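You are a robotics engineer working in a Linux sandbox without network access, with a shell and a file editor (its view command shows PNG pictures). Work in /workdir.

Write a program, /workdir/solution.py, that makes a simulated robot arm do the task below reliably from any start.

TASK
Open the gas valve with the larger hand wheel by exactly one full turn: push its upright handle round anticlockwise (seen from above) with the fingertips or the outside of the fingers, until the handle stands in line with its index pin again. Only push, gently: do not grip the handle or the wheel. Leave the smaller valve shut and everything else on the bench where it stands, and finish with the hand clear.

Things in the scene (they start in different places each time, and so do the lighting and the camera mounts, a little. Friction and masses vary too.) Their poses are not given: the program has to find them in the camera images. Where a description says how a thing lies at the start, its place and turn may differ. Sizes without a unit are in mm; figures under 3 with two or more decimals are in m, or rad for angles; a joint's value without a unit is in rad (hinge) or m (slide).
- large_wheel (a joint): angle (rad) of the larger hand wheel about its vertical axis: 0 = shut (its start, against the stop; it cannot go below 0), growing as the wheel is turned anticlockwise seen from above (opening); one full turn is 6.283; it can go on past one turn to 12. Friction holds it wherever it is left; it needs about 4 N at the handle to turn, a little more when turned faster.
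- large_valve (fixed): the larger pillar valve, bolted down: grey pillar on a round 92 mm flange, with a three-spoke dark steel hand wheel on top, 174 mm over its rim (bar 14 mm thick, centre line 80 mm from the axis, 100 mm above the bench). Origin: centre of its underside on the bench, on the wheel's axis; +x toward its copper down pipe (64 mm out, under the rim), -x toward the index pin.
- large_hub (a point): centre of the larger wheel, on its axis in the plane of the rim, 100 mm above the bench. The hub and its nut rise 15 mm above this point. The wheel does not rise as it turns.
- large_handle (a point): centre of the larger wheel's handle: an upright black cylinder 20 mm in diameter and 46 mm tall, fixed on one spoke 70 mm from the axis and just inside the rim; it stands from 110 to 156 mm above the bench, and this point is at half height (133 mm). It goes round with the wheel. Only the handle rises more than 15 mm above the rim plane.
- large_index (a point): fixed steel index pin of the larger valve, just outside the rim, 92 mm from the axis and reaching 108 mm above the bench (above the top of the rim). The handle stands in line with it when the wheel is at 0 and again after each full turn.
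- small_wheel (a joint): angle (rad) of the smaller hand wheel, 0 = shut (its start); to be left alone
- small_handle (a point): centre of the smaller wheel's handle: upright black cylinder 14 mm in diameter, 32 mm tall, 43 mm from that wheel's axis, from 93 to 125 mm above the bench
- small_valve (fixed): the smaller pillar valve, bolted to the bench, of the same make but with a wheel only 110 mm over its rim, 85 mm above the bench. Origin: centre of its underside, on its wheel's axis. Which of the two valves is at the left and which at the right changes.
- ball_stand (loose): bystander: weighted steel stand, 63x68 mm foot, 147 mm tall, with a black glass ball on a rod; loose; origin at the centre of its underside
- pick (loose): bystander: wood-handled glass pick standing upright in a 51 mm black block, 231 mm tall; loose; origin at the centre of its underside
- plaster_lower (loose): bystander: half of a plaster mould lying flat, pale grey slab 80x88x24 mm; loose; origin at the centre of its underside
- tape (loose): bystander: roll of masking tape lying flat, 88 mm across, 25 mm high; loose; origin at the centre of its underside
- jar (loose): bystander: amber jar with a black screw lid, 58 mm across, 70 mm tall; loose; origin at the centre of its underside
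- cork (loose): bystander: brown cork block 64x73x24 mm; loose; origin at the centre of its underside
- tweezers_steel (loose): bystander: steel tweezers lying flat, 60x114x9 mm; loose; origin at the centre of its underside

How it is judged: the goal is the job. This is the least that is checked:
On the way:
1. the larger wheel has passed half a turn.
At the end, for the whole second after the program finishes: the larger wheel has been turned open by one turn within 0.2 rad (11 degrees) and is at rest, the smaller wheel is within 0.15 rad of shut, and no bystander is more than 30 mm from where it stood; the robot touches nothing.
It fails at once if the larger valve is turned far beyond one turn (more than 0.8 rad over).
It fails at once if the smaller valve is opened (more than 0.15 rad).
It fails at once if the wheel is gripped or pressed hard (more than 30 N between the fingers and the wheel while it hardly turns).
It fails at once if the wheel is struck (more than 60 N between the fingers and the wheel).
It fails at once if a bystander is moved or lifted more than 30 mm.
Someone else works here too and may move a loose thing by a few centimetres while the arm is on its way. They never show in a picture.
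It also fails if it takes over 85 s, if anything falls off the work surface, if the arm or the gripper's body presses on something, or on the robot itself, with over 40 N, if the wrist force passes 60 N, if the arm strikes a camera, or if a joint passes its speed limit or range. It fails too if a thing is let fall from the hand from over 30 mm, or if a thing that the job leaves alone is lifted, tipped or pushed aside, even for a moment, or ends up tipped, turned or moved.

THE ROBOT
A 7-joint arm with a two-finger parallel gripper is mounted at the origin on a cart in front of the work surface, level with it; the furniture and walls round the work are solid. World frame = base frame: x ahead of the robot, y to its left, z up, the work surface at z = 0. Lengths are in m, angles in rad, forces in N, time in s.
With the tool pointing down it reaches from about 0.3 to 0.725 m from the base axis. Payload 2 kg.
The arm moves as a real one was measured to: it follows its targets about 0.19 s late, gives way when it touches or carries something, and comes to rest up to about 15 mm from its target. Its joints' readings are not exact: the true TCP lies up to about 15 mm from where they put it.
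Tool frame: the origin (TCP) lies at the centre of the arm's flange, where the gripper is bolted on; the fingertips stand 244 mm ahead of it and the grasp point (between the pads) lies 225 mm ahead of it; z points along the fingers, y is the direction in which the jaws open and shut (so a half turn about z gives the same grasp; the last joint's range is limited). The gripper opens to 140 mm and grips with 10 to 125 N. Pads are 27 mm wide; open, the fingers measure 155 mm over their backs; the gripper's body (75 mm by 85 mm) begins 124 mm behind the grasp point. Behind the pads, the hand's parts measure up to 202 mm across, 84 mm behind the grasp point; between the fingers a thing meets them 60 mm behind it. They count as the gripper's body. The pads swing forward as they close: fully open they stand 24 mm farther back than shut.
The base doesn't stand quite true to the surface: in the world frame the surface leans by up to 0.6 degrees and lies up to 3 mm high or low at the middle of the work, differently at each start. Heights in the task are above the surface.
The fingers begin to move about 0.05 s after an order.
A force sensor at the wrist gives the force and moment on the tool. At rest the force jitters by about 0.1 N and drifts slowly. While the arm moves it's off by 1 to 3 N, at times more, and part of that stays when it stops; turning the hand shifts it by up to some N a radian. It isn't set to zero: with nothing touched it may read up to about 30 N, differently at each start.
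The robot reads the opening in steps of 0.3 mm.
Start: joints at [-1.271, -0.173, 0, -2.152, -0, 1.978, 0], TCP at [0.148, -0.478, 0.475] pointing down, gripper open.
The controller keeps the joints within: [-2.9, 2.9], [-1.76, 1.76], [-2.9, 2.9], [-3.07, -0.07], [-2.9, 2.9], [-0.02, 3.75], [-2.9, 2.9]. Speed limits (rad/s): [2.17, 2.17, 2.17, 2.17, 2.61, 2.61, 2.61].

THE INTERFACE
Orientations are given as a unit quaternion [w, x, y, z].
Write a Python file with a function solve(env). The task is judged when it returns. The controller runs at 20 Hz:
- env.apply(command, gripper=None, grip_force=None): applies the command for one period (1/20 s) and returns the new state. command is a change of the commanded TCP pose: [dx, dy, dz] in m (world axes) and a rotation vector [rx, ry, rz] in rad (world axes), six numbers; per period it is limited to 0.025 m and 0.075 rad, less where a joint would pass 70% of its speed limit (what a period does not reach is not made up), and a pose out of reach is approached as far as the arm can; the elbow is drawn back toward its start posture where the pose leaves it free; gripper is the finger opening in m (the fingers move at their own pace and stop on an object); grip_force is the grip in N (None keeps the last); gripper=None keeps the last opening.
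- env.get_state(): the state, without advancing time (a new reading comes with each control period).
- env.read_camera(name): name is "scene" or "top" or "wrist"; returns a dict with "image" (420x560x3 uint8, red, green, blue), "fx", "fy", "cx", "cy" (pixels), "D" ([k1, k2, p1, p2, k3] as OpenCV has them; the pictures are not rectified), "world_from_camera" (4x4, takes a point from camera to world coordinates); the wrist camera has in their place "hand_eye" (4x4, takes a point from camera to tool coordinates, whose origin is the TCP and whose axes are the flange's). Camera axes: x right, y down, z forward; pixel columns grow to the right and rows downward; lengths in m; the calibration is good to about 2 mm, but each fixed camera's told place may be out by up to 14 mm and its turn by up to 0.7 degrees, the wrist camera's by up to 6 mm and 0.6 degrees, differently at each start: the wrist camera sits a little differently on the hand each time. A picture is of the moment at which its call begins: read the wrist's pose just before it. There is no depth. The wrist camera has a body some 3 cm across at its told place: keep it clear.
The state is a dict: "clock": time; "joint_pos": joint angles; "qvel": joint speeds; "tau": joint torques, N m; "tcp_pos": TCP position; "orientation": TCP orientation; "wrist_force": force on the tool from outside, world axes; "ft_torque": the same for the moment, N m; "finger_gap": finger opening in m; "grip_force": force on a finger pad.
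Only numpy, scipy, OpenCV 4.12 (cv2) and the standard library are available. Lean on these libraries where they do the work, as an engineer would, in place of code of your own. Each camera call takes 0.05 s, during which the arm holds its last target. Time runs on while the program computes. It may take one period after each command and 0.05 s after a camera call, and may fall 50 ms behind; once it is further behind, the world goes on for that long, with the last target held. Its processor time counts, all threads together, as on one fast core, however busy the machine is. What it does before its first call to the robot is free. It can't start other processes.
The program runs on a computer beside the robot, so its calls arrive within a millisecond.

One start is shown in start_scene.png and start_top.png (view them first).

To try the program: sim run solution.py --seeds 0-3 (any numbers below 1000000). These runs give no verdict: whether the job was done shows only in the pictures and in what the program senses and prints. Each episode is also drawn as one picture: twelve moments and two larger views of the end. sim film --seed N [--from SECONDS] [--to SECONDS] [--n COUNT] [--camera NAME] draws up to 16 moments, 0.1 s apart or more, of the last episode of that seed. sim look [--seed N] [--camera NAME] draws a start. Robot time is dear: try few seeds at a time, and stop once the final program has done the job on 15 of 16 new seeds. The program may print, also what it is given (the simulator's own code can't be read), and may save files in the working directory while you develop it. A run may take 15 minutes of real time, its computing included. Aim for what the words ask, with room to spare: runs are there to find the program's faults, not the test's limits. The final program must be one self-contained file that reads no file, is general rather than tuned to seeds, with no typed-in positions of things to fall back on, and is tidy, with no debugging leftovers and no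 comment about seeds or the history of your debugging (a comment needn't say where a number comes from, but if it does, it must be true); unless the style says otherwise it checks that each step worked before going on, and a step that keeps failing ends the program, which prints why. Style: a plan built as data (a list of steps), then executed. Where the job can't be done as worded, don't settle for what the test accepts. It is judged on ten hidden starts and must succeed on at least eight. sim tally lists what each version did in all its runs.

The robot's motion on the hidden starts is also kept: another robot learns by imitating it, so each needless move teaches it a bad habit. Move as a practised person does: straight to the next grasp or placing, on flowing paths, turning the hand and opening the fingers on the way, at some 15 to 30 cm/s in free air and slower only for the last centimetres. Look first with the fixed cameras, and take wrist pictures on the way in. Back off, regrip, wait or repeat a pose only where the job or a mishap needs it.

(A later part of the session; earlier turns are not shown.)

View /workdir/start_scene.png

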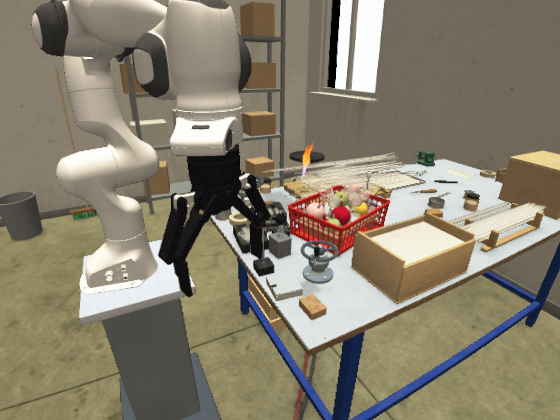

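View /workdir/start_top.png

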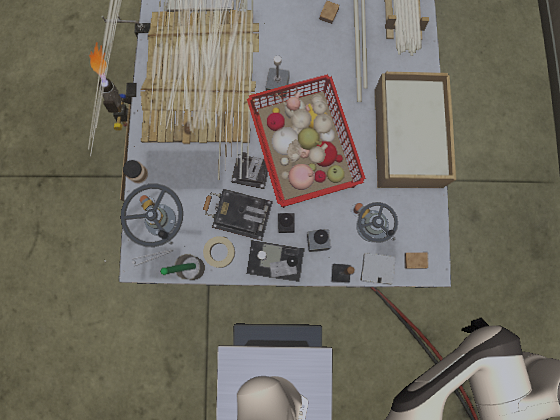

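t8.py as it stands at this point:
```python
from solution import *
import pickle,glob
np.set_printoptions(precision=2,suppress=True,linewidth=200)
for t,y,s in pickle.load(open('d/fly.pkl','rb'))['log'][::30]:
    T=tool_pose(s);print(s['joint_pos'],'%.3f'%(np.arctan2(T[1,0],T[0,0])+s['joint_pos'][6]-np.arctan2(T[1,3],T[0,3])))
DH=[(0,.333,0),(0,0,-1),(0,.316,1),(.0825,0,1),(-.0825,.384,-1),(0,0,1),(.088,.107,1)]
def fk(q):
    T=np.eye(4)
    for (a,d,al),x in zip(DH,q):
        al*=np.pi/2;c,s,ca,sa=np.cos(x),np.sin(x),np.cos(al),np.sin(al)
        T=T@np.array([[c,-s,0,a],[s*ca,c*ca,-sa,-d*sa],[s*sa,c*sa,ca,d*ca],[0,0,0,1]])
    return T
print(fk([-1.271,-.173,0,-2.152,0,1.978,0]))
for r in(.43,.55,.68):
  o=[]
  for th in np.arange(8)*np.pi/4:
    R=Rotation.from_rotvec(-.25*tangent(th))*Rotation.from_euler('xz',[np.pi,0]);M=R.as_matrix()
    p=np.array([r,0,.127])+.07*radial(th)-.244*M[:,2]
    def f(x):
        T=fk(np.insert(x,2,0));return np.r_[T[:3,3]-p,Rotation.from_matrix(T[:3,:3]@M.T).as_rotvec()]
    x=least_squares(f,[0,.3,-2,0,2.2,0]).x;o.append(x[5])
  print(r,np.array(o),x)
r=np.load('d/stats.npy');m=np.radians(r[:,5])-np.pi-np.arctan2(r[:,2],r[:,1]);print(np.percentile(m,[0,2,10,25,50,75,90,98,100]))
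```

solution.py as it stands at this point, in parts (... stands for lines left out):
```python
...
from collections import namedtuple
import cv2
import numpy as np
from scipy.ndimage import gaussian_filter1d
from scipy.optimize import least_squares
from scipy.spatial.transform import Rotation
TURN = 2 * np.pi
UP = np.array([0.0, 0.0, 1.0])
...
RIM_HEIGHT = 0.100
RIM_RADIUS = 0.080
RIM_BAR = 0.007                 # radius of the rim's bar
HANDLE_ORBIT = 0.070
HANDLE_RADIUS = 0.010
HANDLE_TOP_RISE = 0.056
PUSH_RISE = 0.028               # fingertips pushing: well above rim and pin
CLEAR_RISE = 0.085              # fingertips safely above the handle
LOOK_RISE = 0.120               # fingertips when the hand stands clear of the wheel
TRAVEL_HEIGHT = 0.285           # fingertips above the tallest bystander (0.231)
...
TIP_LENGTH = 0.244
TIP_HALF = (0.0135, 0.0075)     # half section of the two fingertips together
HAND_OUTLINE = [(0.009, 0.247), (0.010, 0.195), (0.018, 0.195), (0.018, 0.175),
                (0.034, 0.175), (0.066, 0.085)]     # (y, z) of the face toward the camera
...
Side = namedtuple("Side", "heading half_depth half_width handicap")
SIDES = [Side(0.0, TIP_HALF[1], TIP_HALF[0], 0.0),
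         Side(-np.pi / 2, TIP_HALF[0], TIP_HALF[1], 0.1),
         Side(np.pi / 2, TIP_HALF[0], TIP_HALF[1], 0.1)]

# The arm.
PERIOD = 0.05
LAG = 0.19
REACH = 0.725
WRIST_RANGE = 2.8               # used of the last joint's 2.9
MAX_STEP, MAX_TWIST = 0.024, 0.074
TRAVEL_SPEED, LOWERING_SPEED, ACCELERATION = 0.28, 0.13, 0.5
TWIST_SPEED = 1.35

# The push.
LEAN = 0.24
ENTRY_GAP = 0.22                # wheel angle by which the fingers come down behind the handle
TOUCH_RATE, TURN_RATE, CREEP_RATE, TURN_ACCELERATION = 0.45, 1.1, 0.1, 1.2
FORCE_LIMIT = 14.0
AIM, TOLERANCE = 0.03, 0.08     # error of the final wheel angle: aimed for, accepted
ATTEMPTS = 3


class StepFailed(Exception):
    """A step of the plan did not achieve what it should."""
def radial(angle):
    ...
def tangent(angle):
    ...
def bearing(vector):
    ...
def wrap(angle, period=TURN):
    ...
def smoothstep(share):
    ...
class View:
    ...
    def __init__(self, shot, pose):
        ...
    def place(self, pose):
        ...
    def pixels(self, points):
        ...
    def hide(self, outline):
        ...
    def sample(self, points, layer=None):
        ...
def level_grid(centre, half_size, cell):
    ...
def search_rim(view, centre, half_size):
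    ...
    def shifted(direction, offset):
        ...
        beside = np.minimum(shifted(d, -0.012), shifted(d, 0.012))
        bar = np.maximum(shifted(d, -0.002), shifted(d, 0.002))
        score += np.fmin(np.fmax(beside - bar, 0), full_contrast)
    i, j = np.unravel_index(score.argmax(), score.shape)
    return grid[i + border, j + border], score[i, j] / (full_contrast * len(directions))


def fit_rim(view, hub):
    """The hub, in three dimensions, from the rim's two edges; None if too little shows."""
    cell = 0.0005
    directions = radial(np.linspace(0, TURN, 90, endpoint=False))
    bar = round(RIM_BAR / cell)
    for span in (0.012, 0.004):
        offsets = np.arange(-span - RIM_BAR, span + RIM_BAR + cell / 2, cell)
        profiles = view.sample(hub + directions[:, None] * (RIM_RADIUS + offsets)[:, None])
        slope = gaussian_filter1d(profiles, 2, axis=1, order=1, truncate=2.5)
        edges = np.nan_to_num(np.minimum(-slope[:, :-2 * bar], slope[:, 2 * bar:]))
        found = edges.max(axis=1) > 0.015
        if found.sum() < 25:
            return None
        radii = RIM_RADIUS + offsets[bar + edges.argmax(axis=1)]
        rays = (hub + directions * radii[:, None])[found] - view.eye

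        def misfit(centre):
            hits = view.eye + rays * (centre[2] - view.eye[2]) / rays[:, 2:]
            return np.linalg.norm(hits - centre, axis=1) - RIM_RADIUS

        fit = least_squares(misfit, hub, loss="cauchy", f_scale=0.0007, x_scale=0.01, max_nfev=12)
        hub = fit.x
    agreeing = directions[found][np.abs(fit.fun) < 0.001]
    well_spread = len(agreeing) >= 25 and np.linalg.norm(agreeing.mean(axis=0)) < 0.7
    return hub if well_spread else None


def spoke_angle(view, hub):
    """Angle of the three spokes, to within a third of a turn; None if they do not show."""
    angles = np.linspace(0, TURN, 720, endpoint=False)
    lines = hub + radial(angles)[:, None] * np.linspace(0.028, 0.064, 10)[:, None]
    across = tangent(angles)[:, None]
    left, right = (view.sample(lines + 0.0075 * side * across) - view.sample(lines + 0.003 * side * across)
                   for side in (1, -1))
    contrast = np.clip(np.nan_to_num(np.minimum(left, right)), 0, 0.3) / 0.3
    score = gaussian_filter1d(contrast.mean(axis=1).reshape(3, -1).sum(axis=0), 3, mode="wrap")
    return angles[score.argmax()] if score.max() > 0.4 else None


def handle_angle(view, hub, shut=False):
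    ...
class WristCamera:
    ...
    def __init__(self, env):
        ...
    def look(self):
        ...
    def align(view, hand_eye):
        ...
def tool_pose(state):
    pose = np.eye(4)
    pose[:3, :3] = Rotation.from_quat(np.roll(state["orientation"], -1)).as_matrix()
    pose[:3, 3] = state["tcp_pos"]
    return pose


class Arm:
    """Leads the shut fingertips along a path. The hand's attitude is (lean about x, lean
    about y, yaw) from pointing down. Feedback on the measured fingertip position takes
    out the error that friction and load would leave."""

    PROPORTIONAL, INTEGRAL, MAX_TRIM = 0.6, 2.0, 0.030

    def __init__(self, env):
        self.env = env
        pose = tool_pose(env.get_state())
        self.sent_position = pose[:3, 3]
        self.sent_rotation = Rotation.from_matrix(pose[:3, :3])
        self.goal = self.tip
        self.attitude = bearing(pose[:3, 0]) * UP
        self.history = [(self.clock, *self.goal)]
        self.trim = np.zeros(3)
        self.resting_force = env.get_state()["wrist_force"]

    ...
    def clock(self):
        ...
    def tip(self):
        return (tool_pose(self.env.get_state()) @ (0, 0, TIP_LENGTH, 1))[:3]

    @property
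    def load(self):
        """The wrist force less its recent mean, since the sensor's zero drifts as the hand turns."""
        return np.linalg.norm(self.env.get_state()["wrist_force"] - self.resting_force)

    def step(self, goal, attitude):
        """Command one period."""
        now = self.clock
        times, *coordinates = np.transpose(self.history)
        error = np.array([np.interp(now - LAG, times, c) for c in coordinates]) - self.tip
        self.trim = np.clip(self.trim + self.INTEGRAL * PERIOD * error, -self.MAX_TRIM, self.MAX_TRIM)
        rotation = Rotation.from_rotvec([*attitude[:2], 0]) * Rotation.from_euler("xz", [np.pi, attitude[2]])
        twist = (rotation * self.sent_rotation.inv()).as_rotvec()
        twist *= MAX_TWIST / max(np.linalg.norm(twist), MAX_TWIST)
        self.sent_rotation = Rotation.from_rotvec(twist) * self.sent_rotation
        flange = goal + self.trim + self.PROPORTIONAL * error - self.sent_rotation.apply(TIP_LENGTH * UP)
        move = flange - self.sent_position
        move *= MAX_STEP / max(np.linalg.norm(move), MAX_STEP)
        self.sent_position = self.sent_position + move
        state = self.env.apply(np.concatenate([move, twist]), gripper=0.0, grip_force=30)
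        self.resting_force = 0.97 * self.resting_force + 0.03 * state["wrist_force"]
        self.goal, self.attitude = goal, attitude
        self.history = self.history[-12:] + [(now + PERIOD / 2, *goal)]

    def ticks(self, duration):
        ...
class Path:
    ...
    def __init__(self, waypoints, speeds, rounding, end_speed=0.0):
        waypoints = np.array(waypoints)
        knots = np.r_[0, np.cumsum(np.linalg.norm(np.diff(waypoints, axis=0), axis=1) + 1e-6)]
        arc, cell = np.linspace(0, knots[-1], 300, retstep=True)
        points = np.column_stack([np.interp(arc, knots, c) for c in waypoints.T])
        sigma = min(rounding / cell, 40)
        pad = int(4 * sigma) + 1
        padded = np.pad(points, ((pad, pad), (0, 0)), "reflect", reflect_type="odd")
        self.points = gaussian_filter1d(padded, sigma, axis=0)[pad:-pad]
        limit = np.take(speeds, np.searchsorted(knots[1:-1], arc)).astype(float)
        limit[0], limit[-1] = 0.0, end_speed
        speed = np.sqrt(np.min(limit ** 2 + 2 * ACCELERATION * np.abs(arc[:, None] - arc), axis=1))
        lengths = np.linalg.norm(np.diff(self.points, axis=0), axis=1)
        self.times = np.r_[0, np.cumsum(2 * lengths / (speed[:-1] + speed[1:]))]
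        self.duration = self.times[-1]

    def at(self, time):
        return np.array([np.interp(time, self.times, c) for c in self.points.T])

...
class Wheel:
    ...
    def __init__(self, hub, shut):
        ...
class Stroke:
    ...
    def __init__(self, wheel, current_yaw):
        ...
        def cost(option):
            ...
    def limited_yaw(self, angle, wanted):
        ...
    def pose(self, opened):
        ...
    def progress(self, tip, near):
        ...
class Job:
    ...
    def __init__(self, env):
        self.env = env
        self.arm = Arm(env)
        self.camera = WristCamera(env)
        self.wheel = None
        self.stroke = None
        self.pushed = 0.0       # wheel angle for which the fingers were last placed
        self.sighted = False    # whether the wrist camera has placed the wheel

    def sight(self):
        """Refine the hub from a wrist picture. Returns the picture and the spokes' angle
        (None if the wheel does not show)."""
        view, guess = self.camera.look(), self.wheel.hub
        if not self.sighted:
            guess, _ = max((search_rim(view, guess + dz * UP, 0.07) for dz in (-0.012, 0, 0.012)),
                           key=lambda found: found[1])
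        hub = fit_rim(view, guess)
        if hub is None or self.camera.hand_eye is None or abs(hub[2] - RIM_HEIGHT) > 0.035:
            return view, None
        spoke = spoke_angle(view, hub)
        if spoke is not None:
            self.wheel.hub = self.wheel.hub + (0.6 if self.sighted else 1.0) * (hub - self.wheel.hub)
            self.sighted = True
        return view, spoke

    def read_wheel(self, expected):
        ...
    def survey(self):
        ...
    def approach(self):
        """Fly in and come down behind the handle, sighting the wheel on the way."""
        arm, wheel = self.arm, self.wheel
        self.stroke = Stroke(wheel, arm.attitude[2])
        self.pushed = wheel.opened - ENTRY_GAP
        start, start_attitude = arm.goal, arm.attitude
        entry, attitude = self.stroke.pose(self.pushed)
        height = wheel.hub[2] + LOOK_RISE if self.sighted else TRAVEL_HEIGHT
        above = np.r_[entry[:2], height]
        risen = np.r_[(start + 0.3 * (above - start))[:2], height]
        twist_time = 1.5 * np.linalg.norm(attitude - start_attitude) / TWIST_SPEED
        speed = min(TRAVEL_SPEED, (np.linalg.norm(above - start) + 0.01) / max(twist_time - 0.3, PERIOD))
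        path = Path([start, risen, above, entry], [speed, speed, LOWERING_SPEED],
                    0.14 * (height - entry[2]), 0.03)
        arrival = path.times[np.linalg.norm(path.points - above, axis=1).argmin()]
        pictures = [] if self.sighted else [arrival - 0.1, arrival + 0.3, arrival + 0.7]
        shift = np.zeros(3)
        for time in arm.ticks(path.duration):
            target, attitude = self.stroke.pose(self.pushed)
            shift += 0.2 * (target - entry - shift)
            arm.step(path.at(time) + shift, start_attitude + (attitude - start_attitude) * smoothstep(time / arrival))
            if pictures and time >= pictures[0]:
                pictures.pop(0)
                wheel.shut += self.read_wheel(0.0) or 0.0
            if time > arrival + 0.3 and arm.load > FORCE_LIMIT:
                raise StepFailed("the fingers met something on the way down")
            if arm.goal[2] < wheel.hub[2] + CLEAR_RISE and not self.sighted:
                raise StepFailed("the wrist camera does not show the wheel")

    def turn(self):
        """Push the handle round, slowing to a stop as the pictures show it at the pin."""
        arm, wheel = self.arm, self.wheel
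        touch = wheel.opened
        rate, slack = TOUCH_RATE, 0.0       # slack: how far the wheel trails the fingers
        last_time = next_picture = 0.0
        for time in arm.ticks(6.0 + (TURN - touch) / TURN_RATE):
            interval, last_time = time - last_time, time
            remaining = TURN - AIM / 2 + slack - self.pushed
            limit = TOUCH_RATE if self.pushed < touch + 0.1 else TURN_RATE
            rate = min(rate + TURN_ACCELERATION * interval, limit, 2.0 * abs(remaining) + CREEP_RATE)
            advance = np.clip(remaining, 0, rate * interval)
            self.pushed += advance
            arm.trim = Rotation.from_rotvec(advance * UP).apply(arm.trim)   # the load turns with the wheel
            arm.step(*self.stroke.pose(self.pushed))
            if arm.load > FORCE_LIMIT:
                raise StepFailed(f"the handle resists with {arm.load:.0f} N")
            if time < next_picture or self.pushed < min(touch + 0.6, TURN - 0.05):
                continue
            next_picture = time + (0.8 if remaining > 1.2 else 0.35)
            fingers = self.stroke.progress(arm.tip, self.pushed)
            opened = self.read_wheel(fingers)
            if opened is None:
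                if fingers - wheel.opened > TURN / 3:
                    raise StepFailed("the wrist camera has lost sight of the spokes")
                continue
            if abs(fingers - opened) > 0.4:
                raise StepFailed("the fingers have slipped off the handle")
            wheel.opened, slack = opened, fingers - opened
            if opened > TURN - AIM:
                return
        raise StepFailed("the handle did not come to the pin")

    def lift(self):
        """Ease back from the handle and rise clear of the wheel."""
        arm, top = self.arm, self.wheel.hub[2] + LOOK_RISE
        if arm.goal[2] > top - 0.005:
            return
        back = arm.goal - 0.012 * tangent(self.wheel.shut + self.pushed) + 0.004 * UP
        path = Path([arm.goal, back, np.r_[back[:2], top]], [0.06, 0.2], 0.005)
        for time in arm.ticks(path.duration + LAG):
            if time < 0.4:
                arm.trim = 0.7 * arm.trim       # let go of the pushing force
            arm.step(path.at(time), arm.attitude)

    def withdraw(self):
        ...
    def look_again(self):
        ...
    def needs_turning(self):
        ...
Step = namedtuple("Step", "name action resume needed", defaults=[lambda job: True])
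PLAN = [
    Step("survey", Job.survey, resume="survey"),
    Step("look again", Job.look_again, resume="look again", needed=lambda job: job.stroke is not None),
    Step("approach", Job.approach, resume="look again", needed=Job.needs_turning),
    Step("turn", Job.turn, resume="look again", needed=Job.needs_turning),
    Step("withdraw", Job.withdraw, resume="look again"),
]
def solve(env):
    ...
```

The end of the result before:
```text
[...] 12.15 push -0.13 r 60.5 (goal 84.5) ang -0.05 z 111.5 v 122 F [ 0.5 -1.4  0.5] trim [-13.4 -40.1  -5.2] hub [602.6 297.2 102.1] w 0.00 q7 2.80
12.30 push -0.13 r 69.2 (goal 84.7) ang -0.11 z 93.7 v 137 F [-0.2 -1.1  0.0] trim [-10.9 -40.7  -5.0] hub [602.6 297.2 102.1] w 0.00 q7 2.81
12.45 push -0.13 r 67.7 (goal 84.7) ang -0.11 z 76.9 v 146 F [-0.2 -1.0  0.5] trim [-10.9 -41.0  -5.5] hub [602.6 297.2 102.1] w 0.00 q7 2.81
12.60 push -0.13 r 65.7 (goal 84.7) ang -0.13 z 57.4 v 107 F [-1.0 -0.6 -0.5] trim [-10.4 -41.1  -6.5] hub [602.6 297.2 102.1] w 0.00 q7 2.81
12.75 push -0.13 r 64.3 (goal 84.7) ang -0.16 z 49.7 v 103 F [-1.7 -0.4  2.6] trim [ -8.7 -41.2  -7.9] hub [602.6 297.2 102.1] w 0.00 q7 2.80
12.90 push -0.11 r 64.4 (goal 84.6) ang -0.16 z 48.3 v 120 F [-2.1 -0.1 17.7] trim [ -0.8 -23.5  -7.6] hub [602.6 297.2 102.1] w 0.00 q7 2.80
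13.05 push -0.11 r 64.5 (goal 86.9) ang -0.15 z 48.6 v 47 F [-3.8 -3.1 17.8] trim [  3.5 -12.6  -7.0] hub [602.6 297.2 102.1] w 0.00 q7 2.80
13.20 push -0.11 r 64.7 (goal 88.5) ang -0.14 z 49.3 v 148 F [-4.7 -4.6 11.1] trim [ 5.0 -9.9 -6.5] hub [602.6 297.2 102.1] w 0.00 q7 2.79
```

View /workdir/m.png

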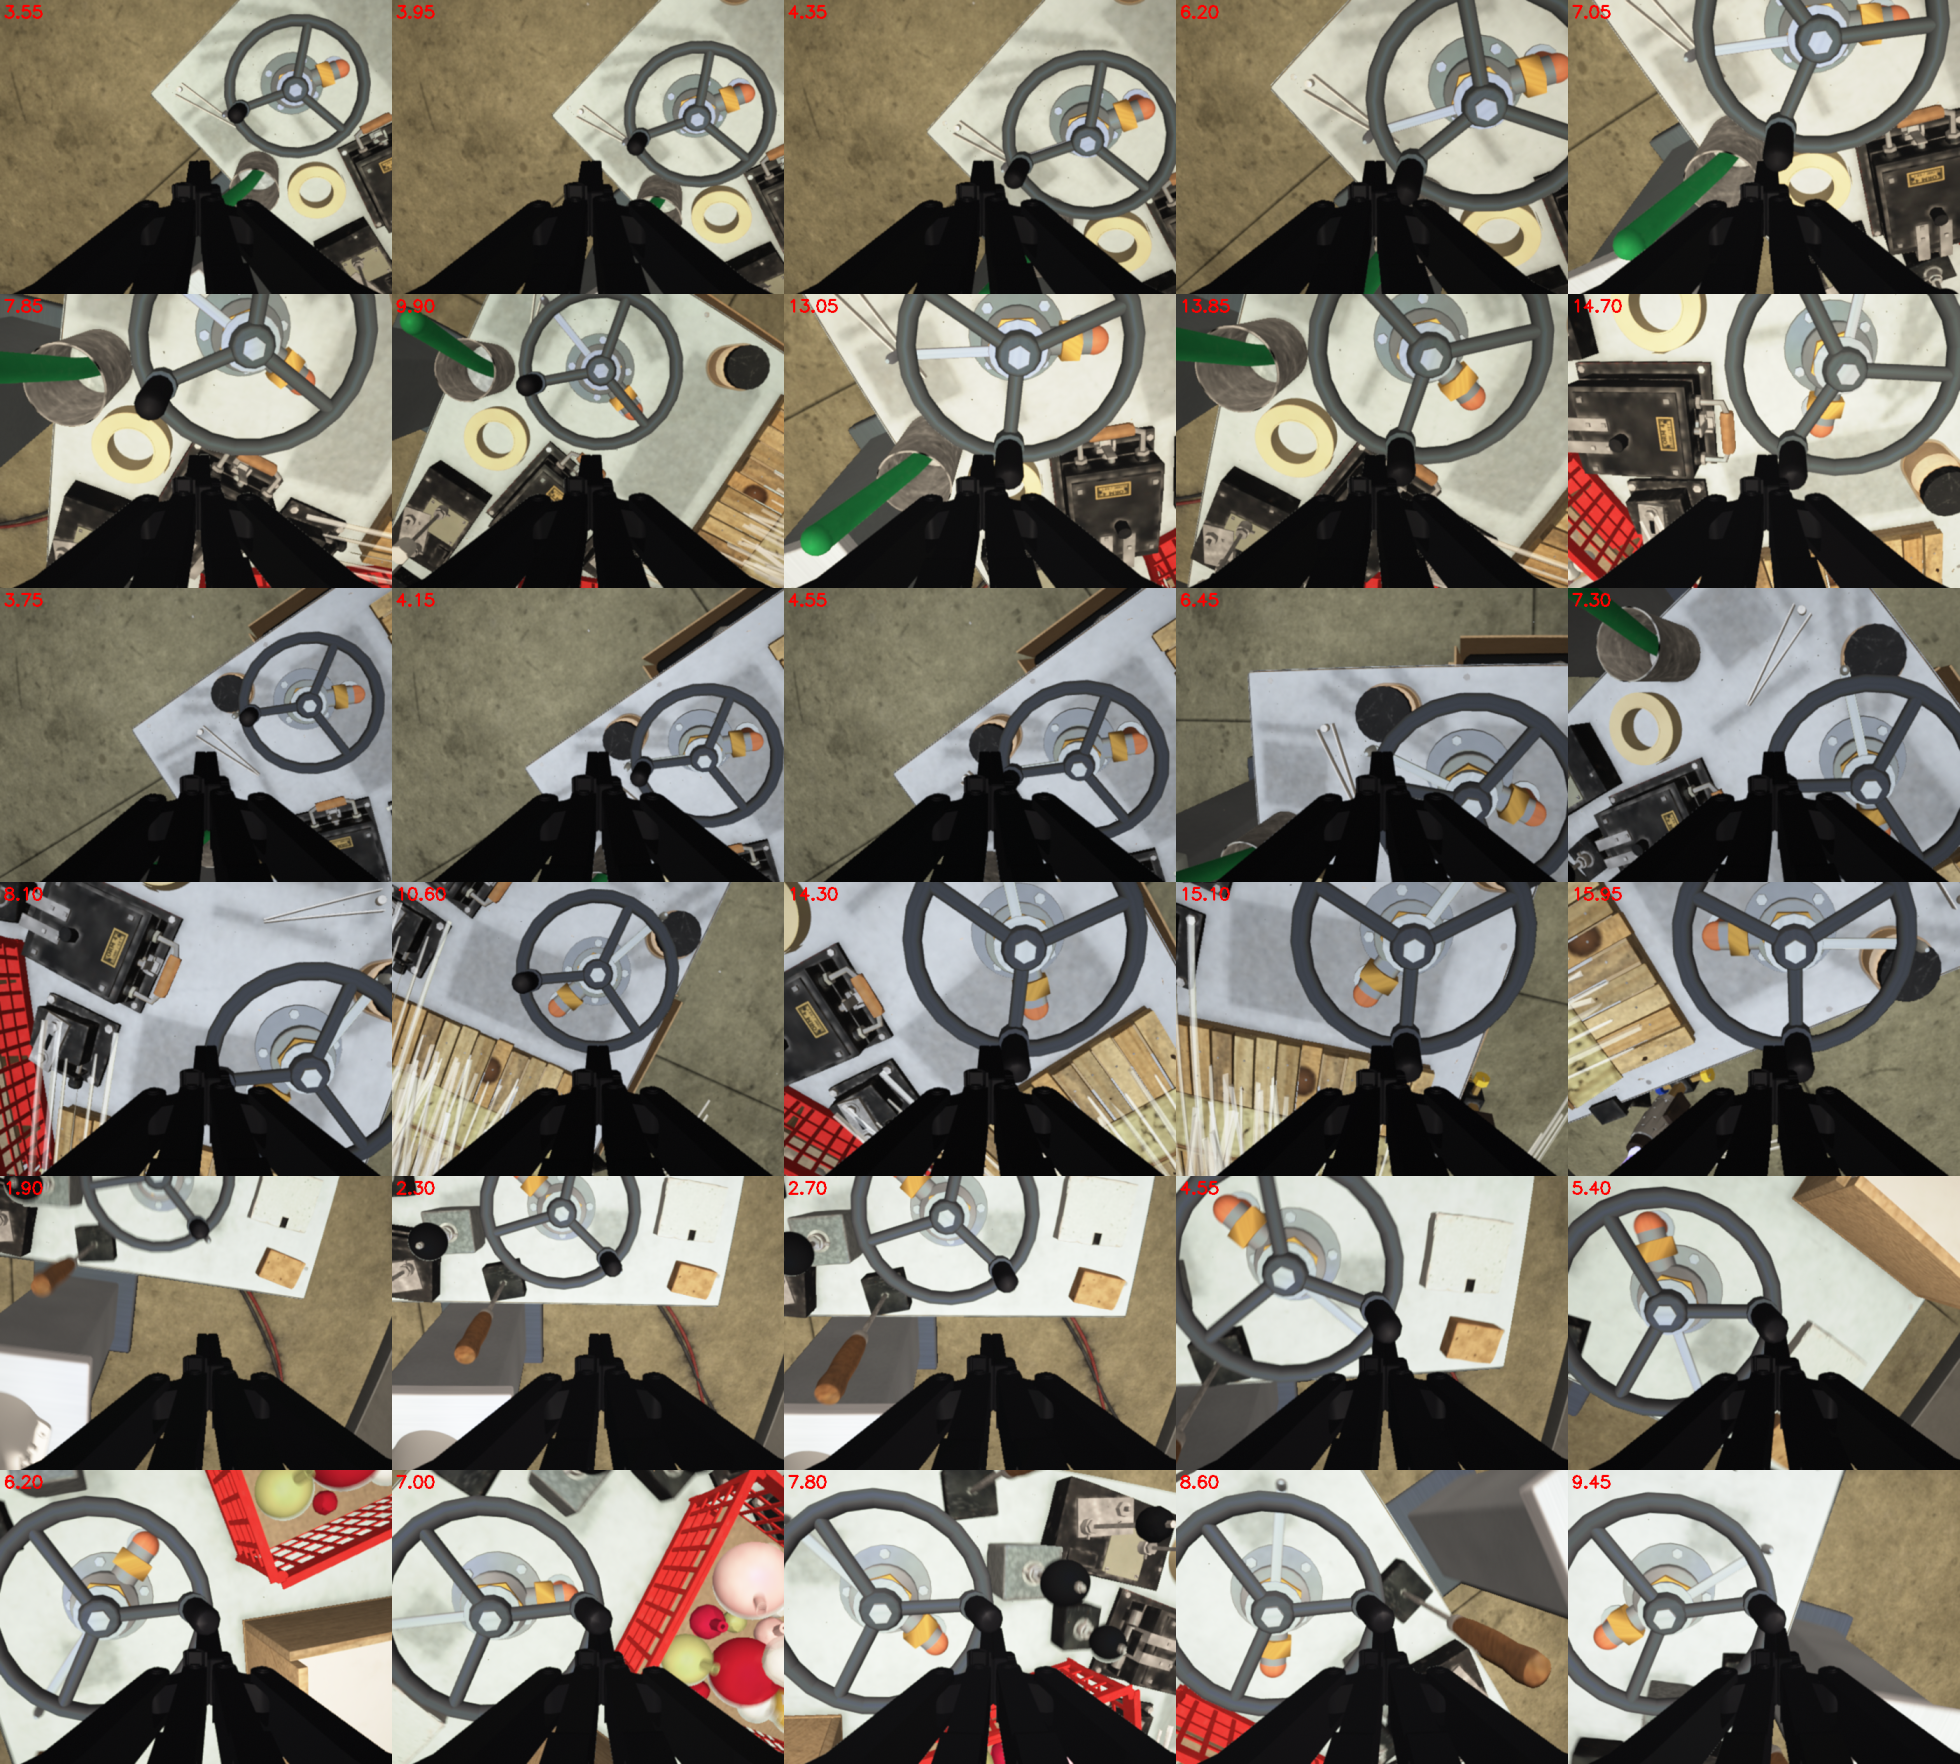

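```bash
cd /workdir; cat > t10.py <<'E'
from solution import *
import pickle,sys
np.set_printoptions(precision=3,suppress=True,linewidth=200,floatmode='fixed')
for f in sys.argv[1:]:
  L=[e for e in pickle.load(open(f,'rb'))];T=tool_pose(L[0][2]);p=T[:3,3].copy();R=Rotation.from_matrix(T[:3,:3]);H=[]
  for k,e in enumerate([e for e in L if e[0]=='step'][:130]):
    s,c=e[1],e[2];p=p+c[:3];R=Rotation.from_rotvec(c[3:])*R;H.append((p,R));T=tool_pose(s);q,Q=H[max(0,k-3)]
    if k%6==0: print('%.2f'%s['clock'],(T[:3,3]-q)*1e3,(Rotation.from_matrix(T[:3,:3])*Q.inv()).as_rotvec(),s['joint_pos'],np.abs(s['qvel']).max().round(2))
E
python3 t10.py d/r1799216009637.pkl d/r1799216152532.pkl
cat > t11.py <<'E'
from solution import *
import pickle,sys,solution
np.set_printoptions(precision=1,suppress=True,linewidth=200)
class E:
    def get_state(s): return s.s
    def read_camera(s,n): return s.c
ls=least_squares
def spy(*a,**k):
    r=ls(*a,**k);print('  n',len(r.fun),(abs(r.fun)<.001).sum(),r.x*1e3,end='');return r
solution.least_squares=spy
for f in sys.argv[1:]:
    e=E();cam=WristCamera(e);k=0
    for x in pickle.load(open(f,'rb')):
        if x[0]=='step':hub=x[6]
        if x[0]=='pic' and x[1]=='wrist':
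            e.s,e.c=x[2:];v=cam.look();k+=1
            if 1<k<10: print('%.2f'%e.s['clock'],hub*1e3,end='');h=fit_rim(v,hub);print(h is not None,spoke_angle(v,hub))
E
python3 t11.py d/r1799216152532.pkl d/r1799216076960.pkl
```

```text
0.10 [-0.632 -0.938 -0.287] [-0.002 -0.001  0.001] [-1.271 -0.174  0.000 -2.151  0.000  1.979  0.000] 0.0
0.40 [-0.495 -7.172 -1.826] [-0.004 -0.001  0.011] [-1.271 -0.176  0.007 -2.152 -0.000  1.979  0.006] 0.13
0.70 [  2.491 -26.034  -6.418] [0.006 0.007 0.024] [-1.249 -0.264  0.051 -2.217  0.001  1.935  0.106] 0.56
1.00 [  7.004 -22.530   0.559] [0.004 0.010 0.035] [-1.195 -0.462  0.131 -2.331  0.037  1.838  0.290] 0.66
1.30 [  4.484 -17.261   0.171] [0.002 0.010 0.038] [-1.133 -0.622  0.213 -2.411  0.096  1.741  0.504] 0.79
1.60 [  4.320 -15.630   1.532] [-0.002  0.006  0.040] [-1.048 -0.729  0.304 -2.429  0.174  1.639  0.766] 0.93
1.90 [  4.089 -13.266   1.953] [-0.006  0.002  0.041] [-0.941 -0.791  0.397 -2.443  0.260  1.580  1.062] 1.03
2.20 [ -2.093 -12.084  -4.816] [-0.015 -0.009  0.037] [-0.825 -0.803  0.487 -2.430  0.345  1.555  1.380] 1.08
2.50 [ -9.489 -10.136  -2.379] [-0.028 -0.026  0.033] [-0.720 -0.756  0.582 -2.356  0.414  1.548  1.712] 1.1
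2.80 [-15.060 -11.209  -1.140] [-0.031 -0.016  0.030] [-0.635 -0.629  0.683 -2.246  0.444  1.564  2.038] 1.08
3.10 [-15.821 -12.738  -1.479] [-0.014 -0.021  0.020] [-0.567 -0.431  0.797 -2.099  0.434  1.629  2.362] 1.06
3.40 [-19.494 -13.818   0.457] [-0.026 -0.026  0.018] [-0.481 -0.184  0.899 -1.929  0.306  1.690  2.680] 1.11
3.75 [-19.395 -49.375   7.118] [ 0.021 -0.003  0.018] [-0.147  0.041  0.680 -1.770  0.208  1.706  2.857] 1.09
4.10 [-26.374 -67.033  21.408] [0.028 0.010 0.043] [ 0.225  0.129  0.332 -1.753  0.207  1.771  2.866] 0.41
4.45 [-19.780 -58.926  17.582] [0.018 0.021 0.020] [ 0.266  0.173  0.273 -1.831  0.207  1.880  2.849] 0.24
4.75 [-22.292 -59.940  29.038] [0.018 0.015 0.019] [ 0.295  0.201  0.256 -1.889  0.207  1.970  2.843] 0.35
5.05 [-21.466 -57.702  22.091] [0.020 0.014 0.018] [ 0.315  0.237  0.234 -1.920  0.207  2.033  2.826] 0.05
5.35 [-13.284 -53.190  20.089] [ 0.041 -0.003  0.010] [ 0.335  0.234  0.216 -1.921  0.206  2.033  2.820] 0.07
5.65 [ -6.963 -50.434  20.752] [ 0.051 -0.021  0.007] [ 0.353  0.214  0.198 -1.945  0.193  2.033  2.811] 0.1
5.95 [ -3.321 -51.519  21.338] [ 0.057 -0.038  0.005] [ 0.372  0.190  0.182 -1.972  0.166  2.031  2.806] 0.1
6.30 [-12.881 -48.850  19.162] [ 0.040 -0.002  0.017] [ 0.399  0.149  0.167 -2.016  0.116  1.964  2.797] 0.18
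6.60 [-21.012 -45.679  20.599] [0.054 0.017 0.005] [ 0.412  0.138  0.149 -2.019  0.050  1.930  2.769] 0.25
0.10 [-0.755 -0.935 -0.274] [-0.002 -0.001  0.000] [-1.271 -0.174  0.000 -2.151  0.000  1.979 -0.000] 0.0
0.40 [-0.793 -6.922 -1.720] [-0.004 -0.001  0.011] [-1.271 -0.176  0.008 -2.152  0.000  1.979  0.004] 0.11
0.70 [  1.857 -25.275  -6.287] [0.004 0.007 0.022] [-1.244 -0.257  0.053 -2.212  0.002  1.940  0.100] 0.52
1.00 [  6.615 -21.378   0.163] [0.001 0.010 0.032] [-1.183 -0.439  0.135 -2.318  0.039  1.851  0.275] 0.62
1.30 [  3.791 -16.236  -0.180] [-0.002  0.008  0.034] [-1.113 -0.580  0.218 -2.388  0.097  1.768  0.475] 0.74
1.60 [  3.000 -14.289  -0.441] [-0.006  0.004  0.035] [-1.024 -0.663  0.307 -2.394  0.168  1.679  0.718] 0.87
1.90 [  1.870 -12.066   0.213] [-0.012 -0.003  0.036] [-0.918 -0.699  0.398 -2.394  0.244  1.637  0.989] 0.94
2.20 [-6.352 -9.774 -4.973] [-0.024 -0.015  0.033] [-0.810 -0.693  0.488 -2.368  0.312  1.623  1.279] 1.0
2.50 [-12.429  -8.569  -1.088] [-0.032 -0.023  0.030] [-0.714 -0.611  0.582 -2.278  0.354  1.621  1.584] 1.02
2.80 [-18.035  -9.583  -0.648] [-0.025 -0.016  0.026] [-0.632 -0.457  0.677 -2.150  0.360  1.636  1.893] 1.04
3.10 [-19.561 -10.355   1.245] [-0.013 -0.018  0.021] [-0.541 -0.241  0.760 -1.987  0.302  1.676  2.204] 1.02
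3.40 [-22.442 -15.550   5.314] [-0.016 -0.022  0.023] [-0.379  0.022  0.787 -1.780  0.155  1.692  2.512] 0.99
3.70 [-19.215 -15.346   8.362] [ 0.009 -0.036  0.019] [-0.138  0.301  0.735 -1.507  0.009  1.683  2.753] 0.99
4.05 [-14.560 -10.357   3.762] [ 0.018 -0.012  0.013] [ 0.132  0.532  0.571 -1.200 -0.041  1.609  2.845] 0.65
4.40 [-2.042 -4.063  4.211] [-0.001  0.014 -0.009] [ 0.185  0.623  0.493 -1.140 -0.044  1.619  2.835] 0.2
4.75 [ 2.086 -2.286  0.119] [-0.007  0.007 -0.006] [ 0.209  0.630  0.446 -1.227 -0.032  1.719  2.817] 0.35
5.05 [ 2.345 -0.127  3.049] [-0.009  0.009 -0.005] [ 0.224  0.630  0.401 -1.322 -0.010  1.815  2.788] 0.25
5.35 [ 2.338 -3.573 -2.825] [-0.010  0.010 -0.014] [ 0.246  0.629  0.369 -1.351  0.005  1.840  2.745] 0.3
5.65 [ 5.447  2.201 -4.366] [ 0.003 -0.009 -0.029] [ 0.263  0.620  0.352 -1.356  0.005  1.837  2.629] 0.45
5.95 [ 7.950  1.402 -3.358] [ 0.007 -0.013 -0.032] [ 0.268  0.589  0.336 -1.394  0.006  1.825  2.495] 0.44
6.25 [10.620  6.755 -2.801] [ 0.032 -0.024 -0.044] [ 0.282  0.575  0.321 -1.410  0.006  1.822  2.328] 0.73
6.60 [10.374 10.748 -2.201] [ 0.052 -0.020 -0.029] [ 0.282  0.530  0.306 -1.467 -0.017  1.805  2.026] 0.78
4.15 [606.  331.9 104. ]  n 46 41 [604.7 332.6 106. ]  n 42 41 [604.7 332.7 106.6]True 0.619591884457987
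4.55 [605.2 332.4 105.6]  n 47 43 [603.8 333.4 106.3]  n 47 43 [603.8 333.5 106.1]True 0.619591884457987
6.45 [604.4 333.  105.9]False 0.9948376736367679
7.30 [604.4 333.  105.9]False 0.008726646259971648
8.10 [604.4 333.  105.9]  n 26 24 [599.5 335.1 101.7]  n 26 26 [599.4 334.9 103.3]False 0.8726646259971648
10.60 [604.4 333.  105.9]  n 75 65 [601.8 331.6 103.8]  n 66 64 [601.8 331.6 104. ]True 1.064650843716541
14.30 [602.8 332.2 104.8]  n 51 50 [598.5 337.1 105.4]  n 51 51 [598.6 336.9 105.2]True 1.3700834628155487
15.10 [600.3 335.  105. ]  n 54 52 [597.  335.4 105.1]  n 50 50 [597.  335.4 105.1]True 0.2181661564992912
2.30 [ 466.5 -255.4  105.3]  n 51 41 [ 466.  -254.7  105.9]  n 44 41 [ 465.9 -254.8  105.9]True 1.8675022996339325
2.70 [ 466.2 -255.1  105.7]  n 43 37 [ 466.2 -253.2  105.4]  n 38 37 [ 466.4 -253.3  105.6]True 1.8500490071139892
4.55 [ 466.3 -254.   105.6]  n 27 20 [ 467.4 -250.6  106.3]False 0.08726646259971647
5.40 [ 466.3 -254.   105.6]  n 34 31 [ 466.4 -248.2  107.6]  n 36 34 [ 466.4 -248.1  108.1]True 1.1257373675363425
6.20 [ 466.3 -250.5  107.1]  n 35 31 [ 464.2 -249.   108.6]  n 34 30 [ 464.2 -249.   108.6]True 2.0682151636132806
7.00 [ 465.1 -249.6  108. ]  n 30 26 [ 462.8 -251.1  109.8]  n 26 25 [ 462.8 -250.9  107.7]False 0.8639379797371931
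7.80 [ 465.1 -249.6  108. ]  n 36 28 [ 462.8 -253.4  108.7]  n 36 29 [ 462.7 -253.4  108.6]True 1.6929693744344996
8.60 [ 463.7 -251.9  108.4]  n 32 26 [ 464.7 -254.8  107. ]  n 28 27 [ 464.6 -254.6  107.7]False 0.4886921905584123
```

```bash
cd /workdir; cat > edit3.py <<'E'
exec(open('edit.py').read().split("between('\"\"\"Open")[0])
between('def fit_rim','def spoke_angle','''def fit_rim(view, hub, free_height):
    """The hub from the rim's two edges; None if too little of the rim shows. Finding its
    height as well takes more of the rim."""
    cell = 0.0005
    angles = np.linspace(0, TURN, 90, endpoint=False)
    bar = round(RIM_BAR / cell)
    unknowns, least_points, most_lopsided = (3, 25, 0.75) if free_height else (2, 15, 0.93)
    for span in (0.012, 0.004):
        offsets = np.arange(-span - RIM_BAR, span + RIM_BAR + cell / 2, cell)
        ring = hub + RIM_RADIUS * radial(angles)
        across = np.cross(ring - view.eye, tangent(angles))
        across /= np.linalg.norm(across, axis=1, keepdims=True)
        profiles = view.sample(ring[:, None] + across[:, None] * offsets[:, None])
        slope = gaussian_filter1d(profiles, 2, axis=1, order=1, truncate=2.5)
        edges = np.nan_to_num(np.minimum(-slope[:, :-2 * bar], slope[:, 2 * bar:]))
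        found = edges.max(axis=1) > 0.015
        if found.sum() < least_points:
            return None
        rays = (ring + across * offsets[bar + edges.argmax(axis=1), None])[found] - view.eye

        def misfit(values):
            centre = np.r_[values, hub[unknowns:]]
            hits = view.eye + rays * (centre[2] - view.eye[2]) / rays[:, 2:]
            return np.linalg.norm(hits - centre, axis=1) - RIM_RADIUS

        fit = least_squares(misfit, hub[:unknowns], loss="cauchy", f_scale=0.0007, x_scale=0.01, max_nfev=12)
        hub = np.r_[fit.x, hub[unknowns:]]
    agreeing = radial(angles[found][np.abs(fit.fun) < 0.001])
    enough = len(agreeing) >= least_points and np.linalg.norm(agreeing.mean(axis=0)) < most_lopsided
    return hub if enough else None


''')
rep('hub = fit_rim(view, guess)','hub = fit_rim(view, guess, free_height=self.arm.goal[2] > guess[2] + HANDLE_TOP_RISE)')
rep('''WRIST_RANGE = 2.8               # used of the last joint's 2.9
''','''WRIST_RANGE, WRIST_STOP = 2.78, 2.84    # of the last joint's 2.9: planned for, never passed
''')
rep('0.6, 2.0, 0.030','0.6, 2.0, 0.050')
rep('''        self.trim = np.zeros(3)
''','''        self.error = np.zeros(3)
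        self.trim = np.zeros(3)
''')
between('    def step(self, goal','        twist = (rotation','''    def reachable_yaw(self, yaw):
        """The nearest yaw that keeps the last joint off its limit, where commands get lost."""
        state = self.env.get_state()
        pose = tool_pose(state)
        swing = bearing(self.sent_position) - bearing(pose[:3, 3])
        present = Rotation.from_matrix(pose[:3, :3]).as_quat()      # (x, y) hold half the yaw
        turned = wrap(self.attitude[2] - 2 * bearing(present)) + yaw - self.attitude[2]
        joint = state["joint_pos"][6] + swing - turned
        return yaw + joint - np.clip(joint, -WRIST_STOP, WRIST_STOP)

    def step(self, goal, attitude):
        """Command one period."""
        now = self.clock
        times, *coordinates = np.transpose(self.history)
        self.error = np.array([np.interp(now - LAG, times, c) for c in coordinates]) - self.tip
        self.trim = np.clip(self.trim + self.INTEGRAL * PERIOD * self.error, -self.MAX_TRIM, self.MAX_TRIM)
        rotation = (Rotation.from_rotvec([*attitude[:2], 0])
                    * Rotation.from_euler("xz", [np.pi, self.reachable_yaw(attitude[2])]))
''')
rep('self.PROPORTIONAL * error','self.PROPORTIONAL * self.error')
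rep('''        self.duration = self.times[-1]
''','''        self.duration = self.times[-1]

    def last_time_above(self, height):
        return self.times[self.points[:, 2] > height][-1]
''')
between('        twist_time = 1.5','    def turn(self)','''        clear = wheel.hub[2] + CLEAR_RISE

        def route(speed):
            return Path([start, risen, above, entry], [speed, speed, LOWERING_SPEED], 0.14 * (height - entry[2]), 0.03)

        # The hand is wound up for the stroke on the way, and must be so before it is low.
        # Its yaw is counted from the arm's own swing, so that the last joint moves evenly.
        start_attitude = arm.attitude - bearing(start) * UP
        twist_time = 1.5 * np.linalg.norm(attitude - arm.attitude) / TWIST_SPEED
        distance = np.linalg.norm(above - start) + 0.01
        delay = max(twist_time - route(TRAVEL_SPEED).last_time_above(clear), 0)
        path = route(distance / (distance / TRAVEL_SPEED + delay))
        low_time = path.last_time_above(clear)
        pictures = [] if self.sighted else [low_time - 0.95, low_time - 0.55, low_time - 0.15]
        shift = np.zeros(3)
        for time in arm.ticks(path.duration):
            target, attitude = self.stroke.pose(self.pushed)
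            shift += 0.2 * (target - entry - shift)
            goal, share = path.at(time) + shift, smoothstep(time / low_time)
            arm.step(goal, bearing(goal) * UP + (1 - share) * start_attitude + share * (attitude - bearing(target) * UP))
            if pictures and time >= pictures[0]:
                pictures.pop(0)
                wheel.shut += self.read_wheel(0.0) or 0.0
            if time > low_time:
                if not self.sighted:
                    raise StepFailed("the wrist camera does not show the wheel")
                if arm.load > FORCE_LIMIT or np.linalg.norm(arm.error[:2]) > 0.012:
                    raise StepFailed("the fingers do not come down freely")
            self.free_trim = arm.trim

''')
rep("        start, start_attitude = arm.goal, arm.attitude\n","        start = arm.goal\n")
rep('''        self.sighted = False ''','''        self.free_trim = None   # the arm's trim before it bore on the handle
        self.sighted = False ''')
rep('''            arm.trim = Rotation.from_rotvec(advance * UP).apply(arm.trim)   # the load turns with the wheel
''','''            self.carry_load(advance)
''')
rep('''    def turn(self):''','''    def carry_load(self, advance):
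        """Turn the trim that bears the load along with the wheel, and bound its sideways
        part: wound up against friction, that would snap the fingers off the handle."""
        outward = radial(self.wheel.shut + self.pushed)
        load = Rotation.from_rotvec(advance * UP).apply(self.arm.trim - self.free_trim)
        excess = load @ outward - np.clip(load @ outward, -SIDEWAYS_TRIM, SIDEWAYS_TRIM)
        self.arm.trim = self.free_trim + load - excess * outward

    def turn(self):''')
rep('''                arm.trim = 0.7 * arm.trim       # let go''','''                arm.trim = 0.7 * arm.trim + 0.3 * self.free_trim    # let go''')
rep('FORCE_LIMIT = 14.0','SIDEWAYS_TRIM = 0.012\nFORCE_LIMIT = 14.0')
rep('(0.8 if remaining > 1.2 else 0.35)','(0.7 if remaining > 1.0 else 0.35)')
rep("self.free_trim = None   #","self.free_trim = np.zeros(3)    #")
open('solution.py','w').write(s)
E
python3 edit3.py; sed -i 's/fit_rim(v,hub)/fit_rim(v,hub,k<4)/' t11.py; python3 t11.py d/r1799216152532.pkl d/r1799216076960.pkl
cat > t12.py <<'E'
from solution import *
r=np.load('d/stats.npy');o=[]
for row in r[r[:,10]<.17]:
    w=Wheel(np.r_[row[1:3],.1],np.radians(row[5]));S=Stroke(w,-1.27);best=9
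    for a in np.arange(-.22,TURN,.03):
        tip,at=S.pose(a);R=Rotation.from_rotvec([*at[:2],0])*Rotation.from_euler('xz',[np.pi,at[2]])
        p=R.inv().apply(np.r_[row[7:9],.228]-tip);hy=np.interp(-p[2],[.07,.16],[.033,.063])
        d=np.hypot(*np.maximum(np.abs(p[:2])-[.015,hy],0))-.0075
        if d<best:best,ba=d,a
    print(int(row[0]),'%.0f side %.1f clear %.0f at %.1f'%(row[10]*1e3,S.side.heading,best*1e3,ba))
E
python3 t12.py
```

```text
4.15 [606.  331.9 104. ]  n 46 40 [604.7 332.5 104.7]  n 41 40 [604.9 332.5 104.5]True 0.619591884457987
4.55 [605.2 332.4 105.6]  n 45 43 [603.9 333.3 105.2]  n 47 42 [603.8 333.5 105.7]True 0.619591884457987
6.45 [604.4 333.  105.9]  n 17 17 [601.6 335. ]  n 19 18 [601.4 335. ]True 0.9948376736367679
7.30 [604.4 333.  105.9]  n 18 18 [600.8 335.2]  n 19 19 [600.8 335.1]True 0.008726646259971648
8.10 [604.4 333.  105.9]  n 26 24 [599.4 335.1]  n 25 25 [599.5 334.9]True 0.8726646259971648
10.60 [604.4 333.  105.9]  n 75 51 [601.6 332. ]  n 65 48 [601.6 332.1]True 1.064650843716541
14.30 [602.8 332.2 104.8]  n 53 52 [598.7 337. ]  n 51 50 [598.6 337. ]True 1.3700834628155487
15.10 [600.3 335.  105. ]  n 52 52 [596.6 335.2]  n 51 50 [596.7 335.2]True 0.2181661564992912
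2.30 [ 466.5 -255.4  105.3]  n 50 41 [ 466.2 -254.6  105.4]  n 44 41 [ 466.  -254.8  105.2]True 1.8675022996339325
2.70 [ 466.2 -255.1  105.7]  n 48 37 [ 466.3 -253.2  104.6]  n 40 37 [ 466.4 -253.3  104.5]True 1.8500490071139892
4.55 [ 466.3 -254.   105.6]  n 29 20 [ 468.  -250.3]  n 22 18 [ 468.  -250.3]True 0.08726646259971647
5.40 [ 466.3 -254.   105.6]  n 34 33 [ 466.6 -248. ]  n 36 33 [ 466.6 -248. ]True 1.1257373675363425
6.20 [ 466.3 -250.5  107.1]  n 36 30 [ 464.2 -249. ]  n 32 30 [ 464.3 -249. ]True 2.0682151636132806
7.00 [ 465.1 -249.6  108. ]  n 37 26 [ 462.8 -251. ]  n 31 26 [ 462.8 -250.9]True 0.8639379797371931
7.80 [ 465.1 -249.6  108. ]  n 35 28 [ 462.8 -253.4]  n 34 29 [ 462.7 -253.2]True 1.6929693744344996
8.60 [ 463.7 -251.9  108.4]  n 36 25 [ 464.9 -254.5]  n 31 26 [ 464.8 -254.5]True 0.4886921905584123
12 164 side 0.0 clear 63 at 0.1
13 151 side 0.0 clear 49 at -0.2
19 161 side 0.0 clear 64 at -0.2
27 142 side 0.0 clear 49 at 5.8
39 130 side 0.0 clear 31 at 0.8
51 169 side -1.6 clear 65 at 4.7
53 148 side -1.6 clear 44 at 4.6
55 118 side 0.0 clear 23 at 1.0
59 151 side 0.0 clear 58 at -0.2
61 127 side 0.0 clear 42 at 5.3
64 133 side 0.0 clear 37 at -0.2
78 123 side -1.6 clear 18 at 4.7
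88 129 side -1.6 clear 24 at 5.2
94 123 side 0.0 clear 20 at 0.7
101 137 side 0.0 clear 50 at -0.2
106 168 side -1.6 clear 65 at 5.2
113 166 side 0.0 clear 69 at 0.6
118 128 side 0.0 clear 29 at -0.2
132 122 side -1.6 clear 17 at 5.2
142 129 side -1.6 clear 24 at 4.8
158 132 side -1.6 clear 28 at 4.9
162 132 side -1.6 clear 28 at 4.4
```

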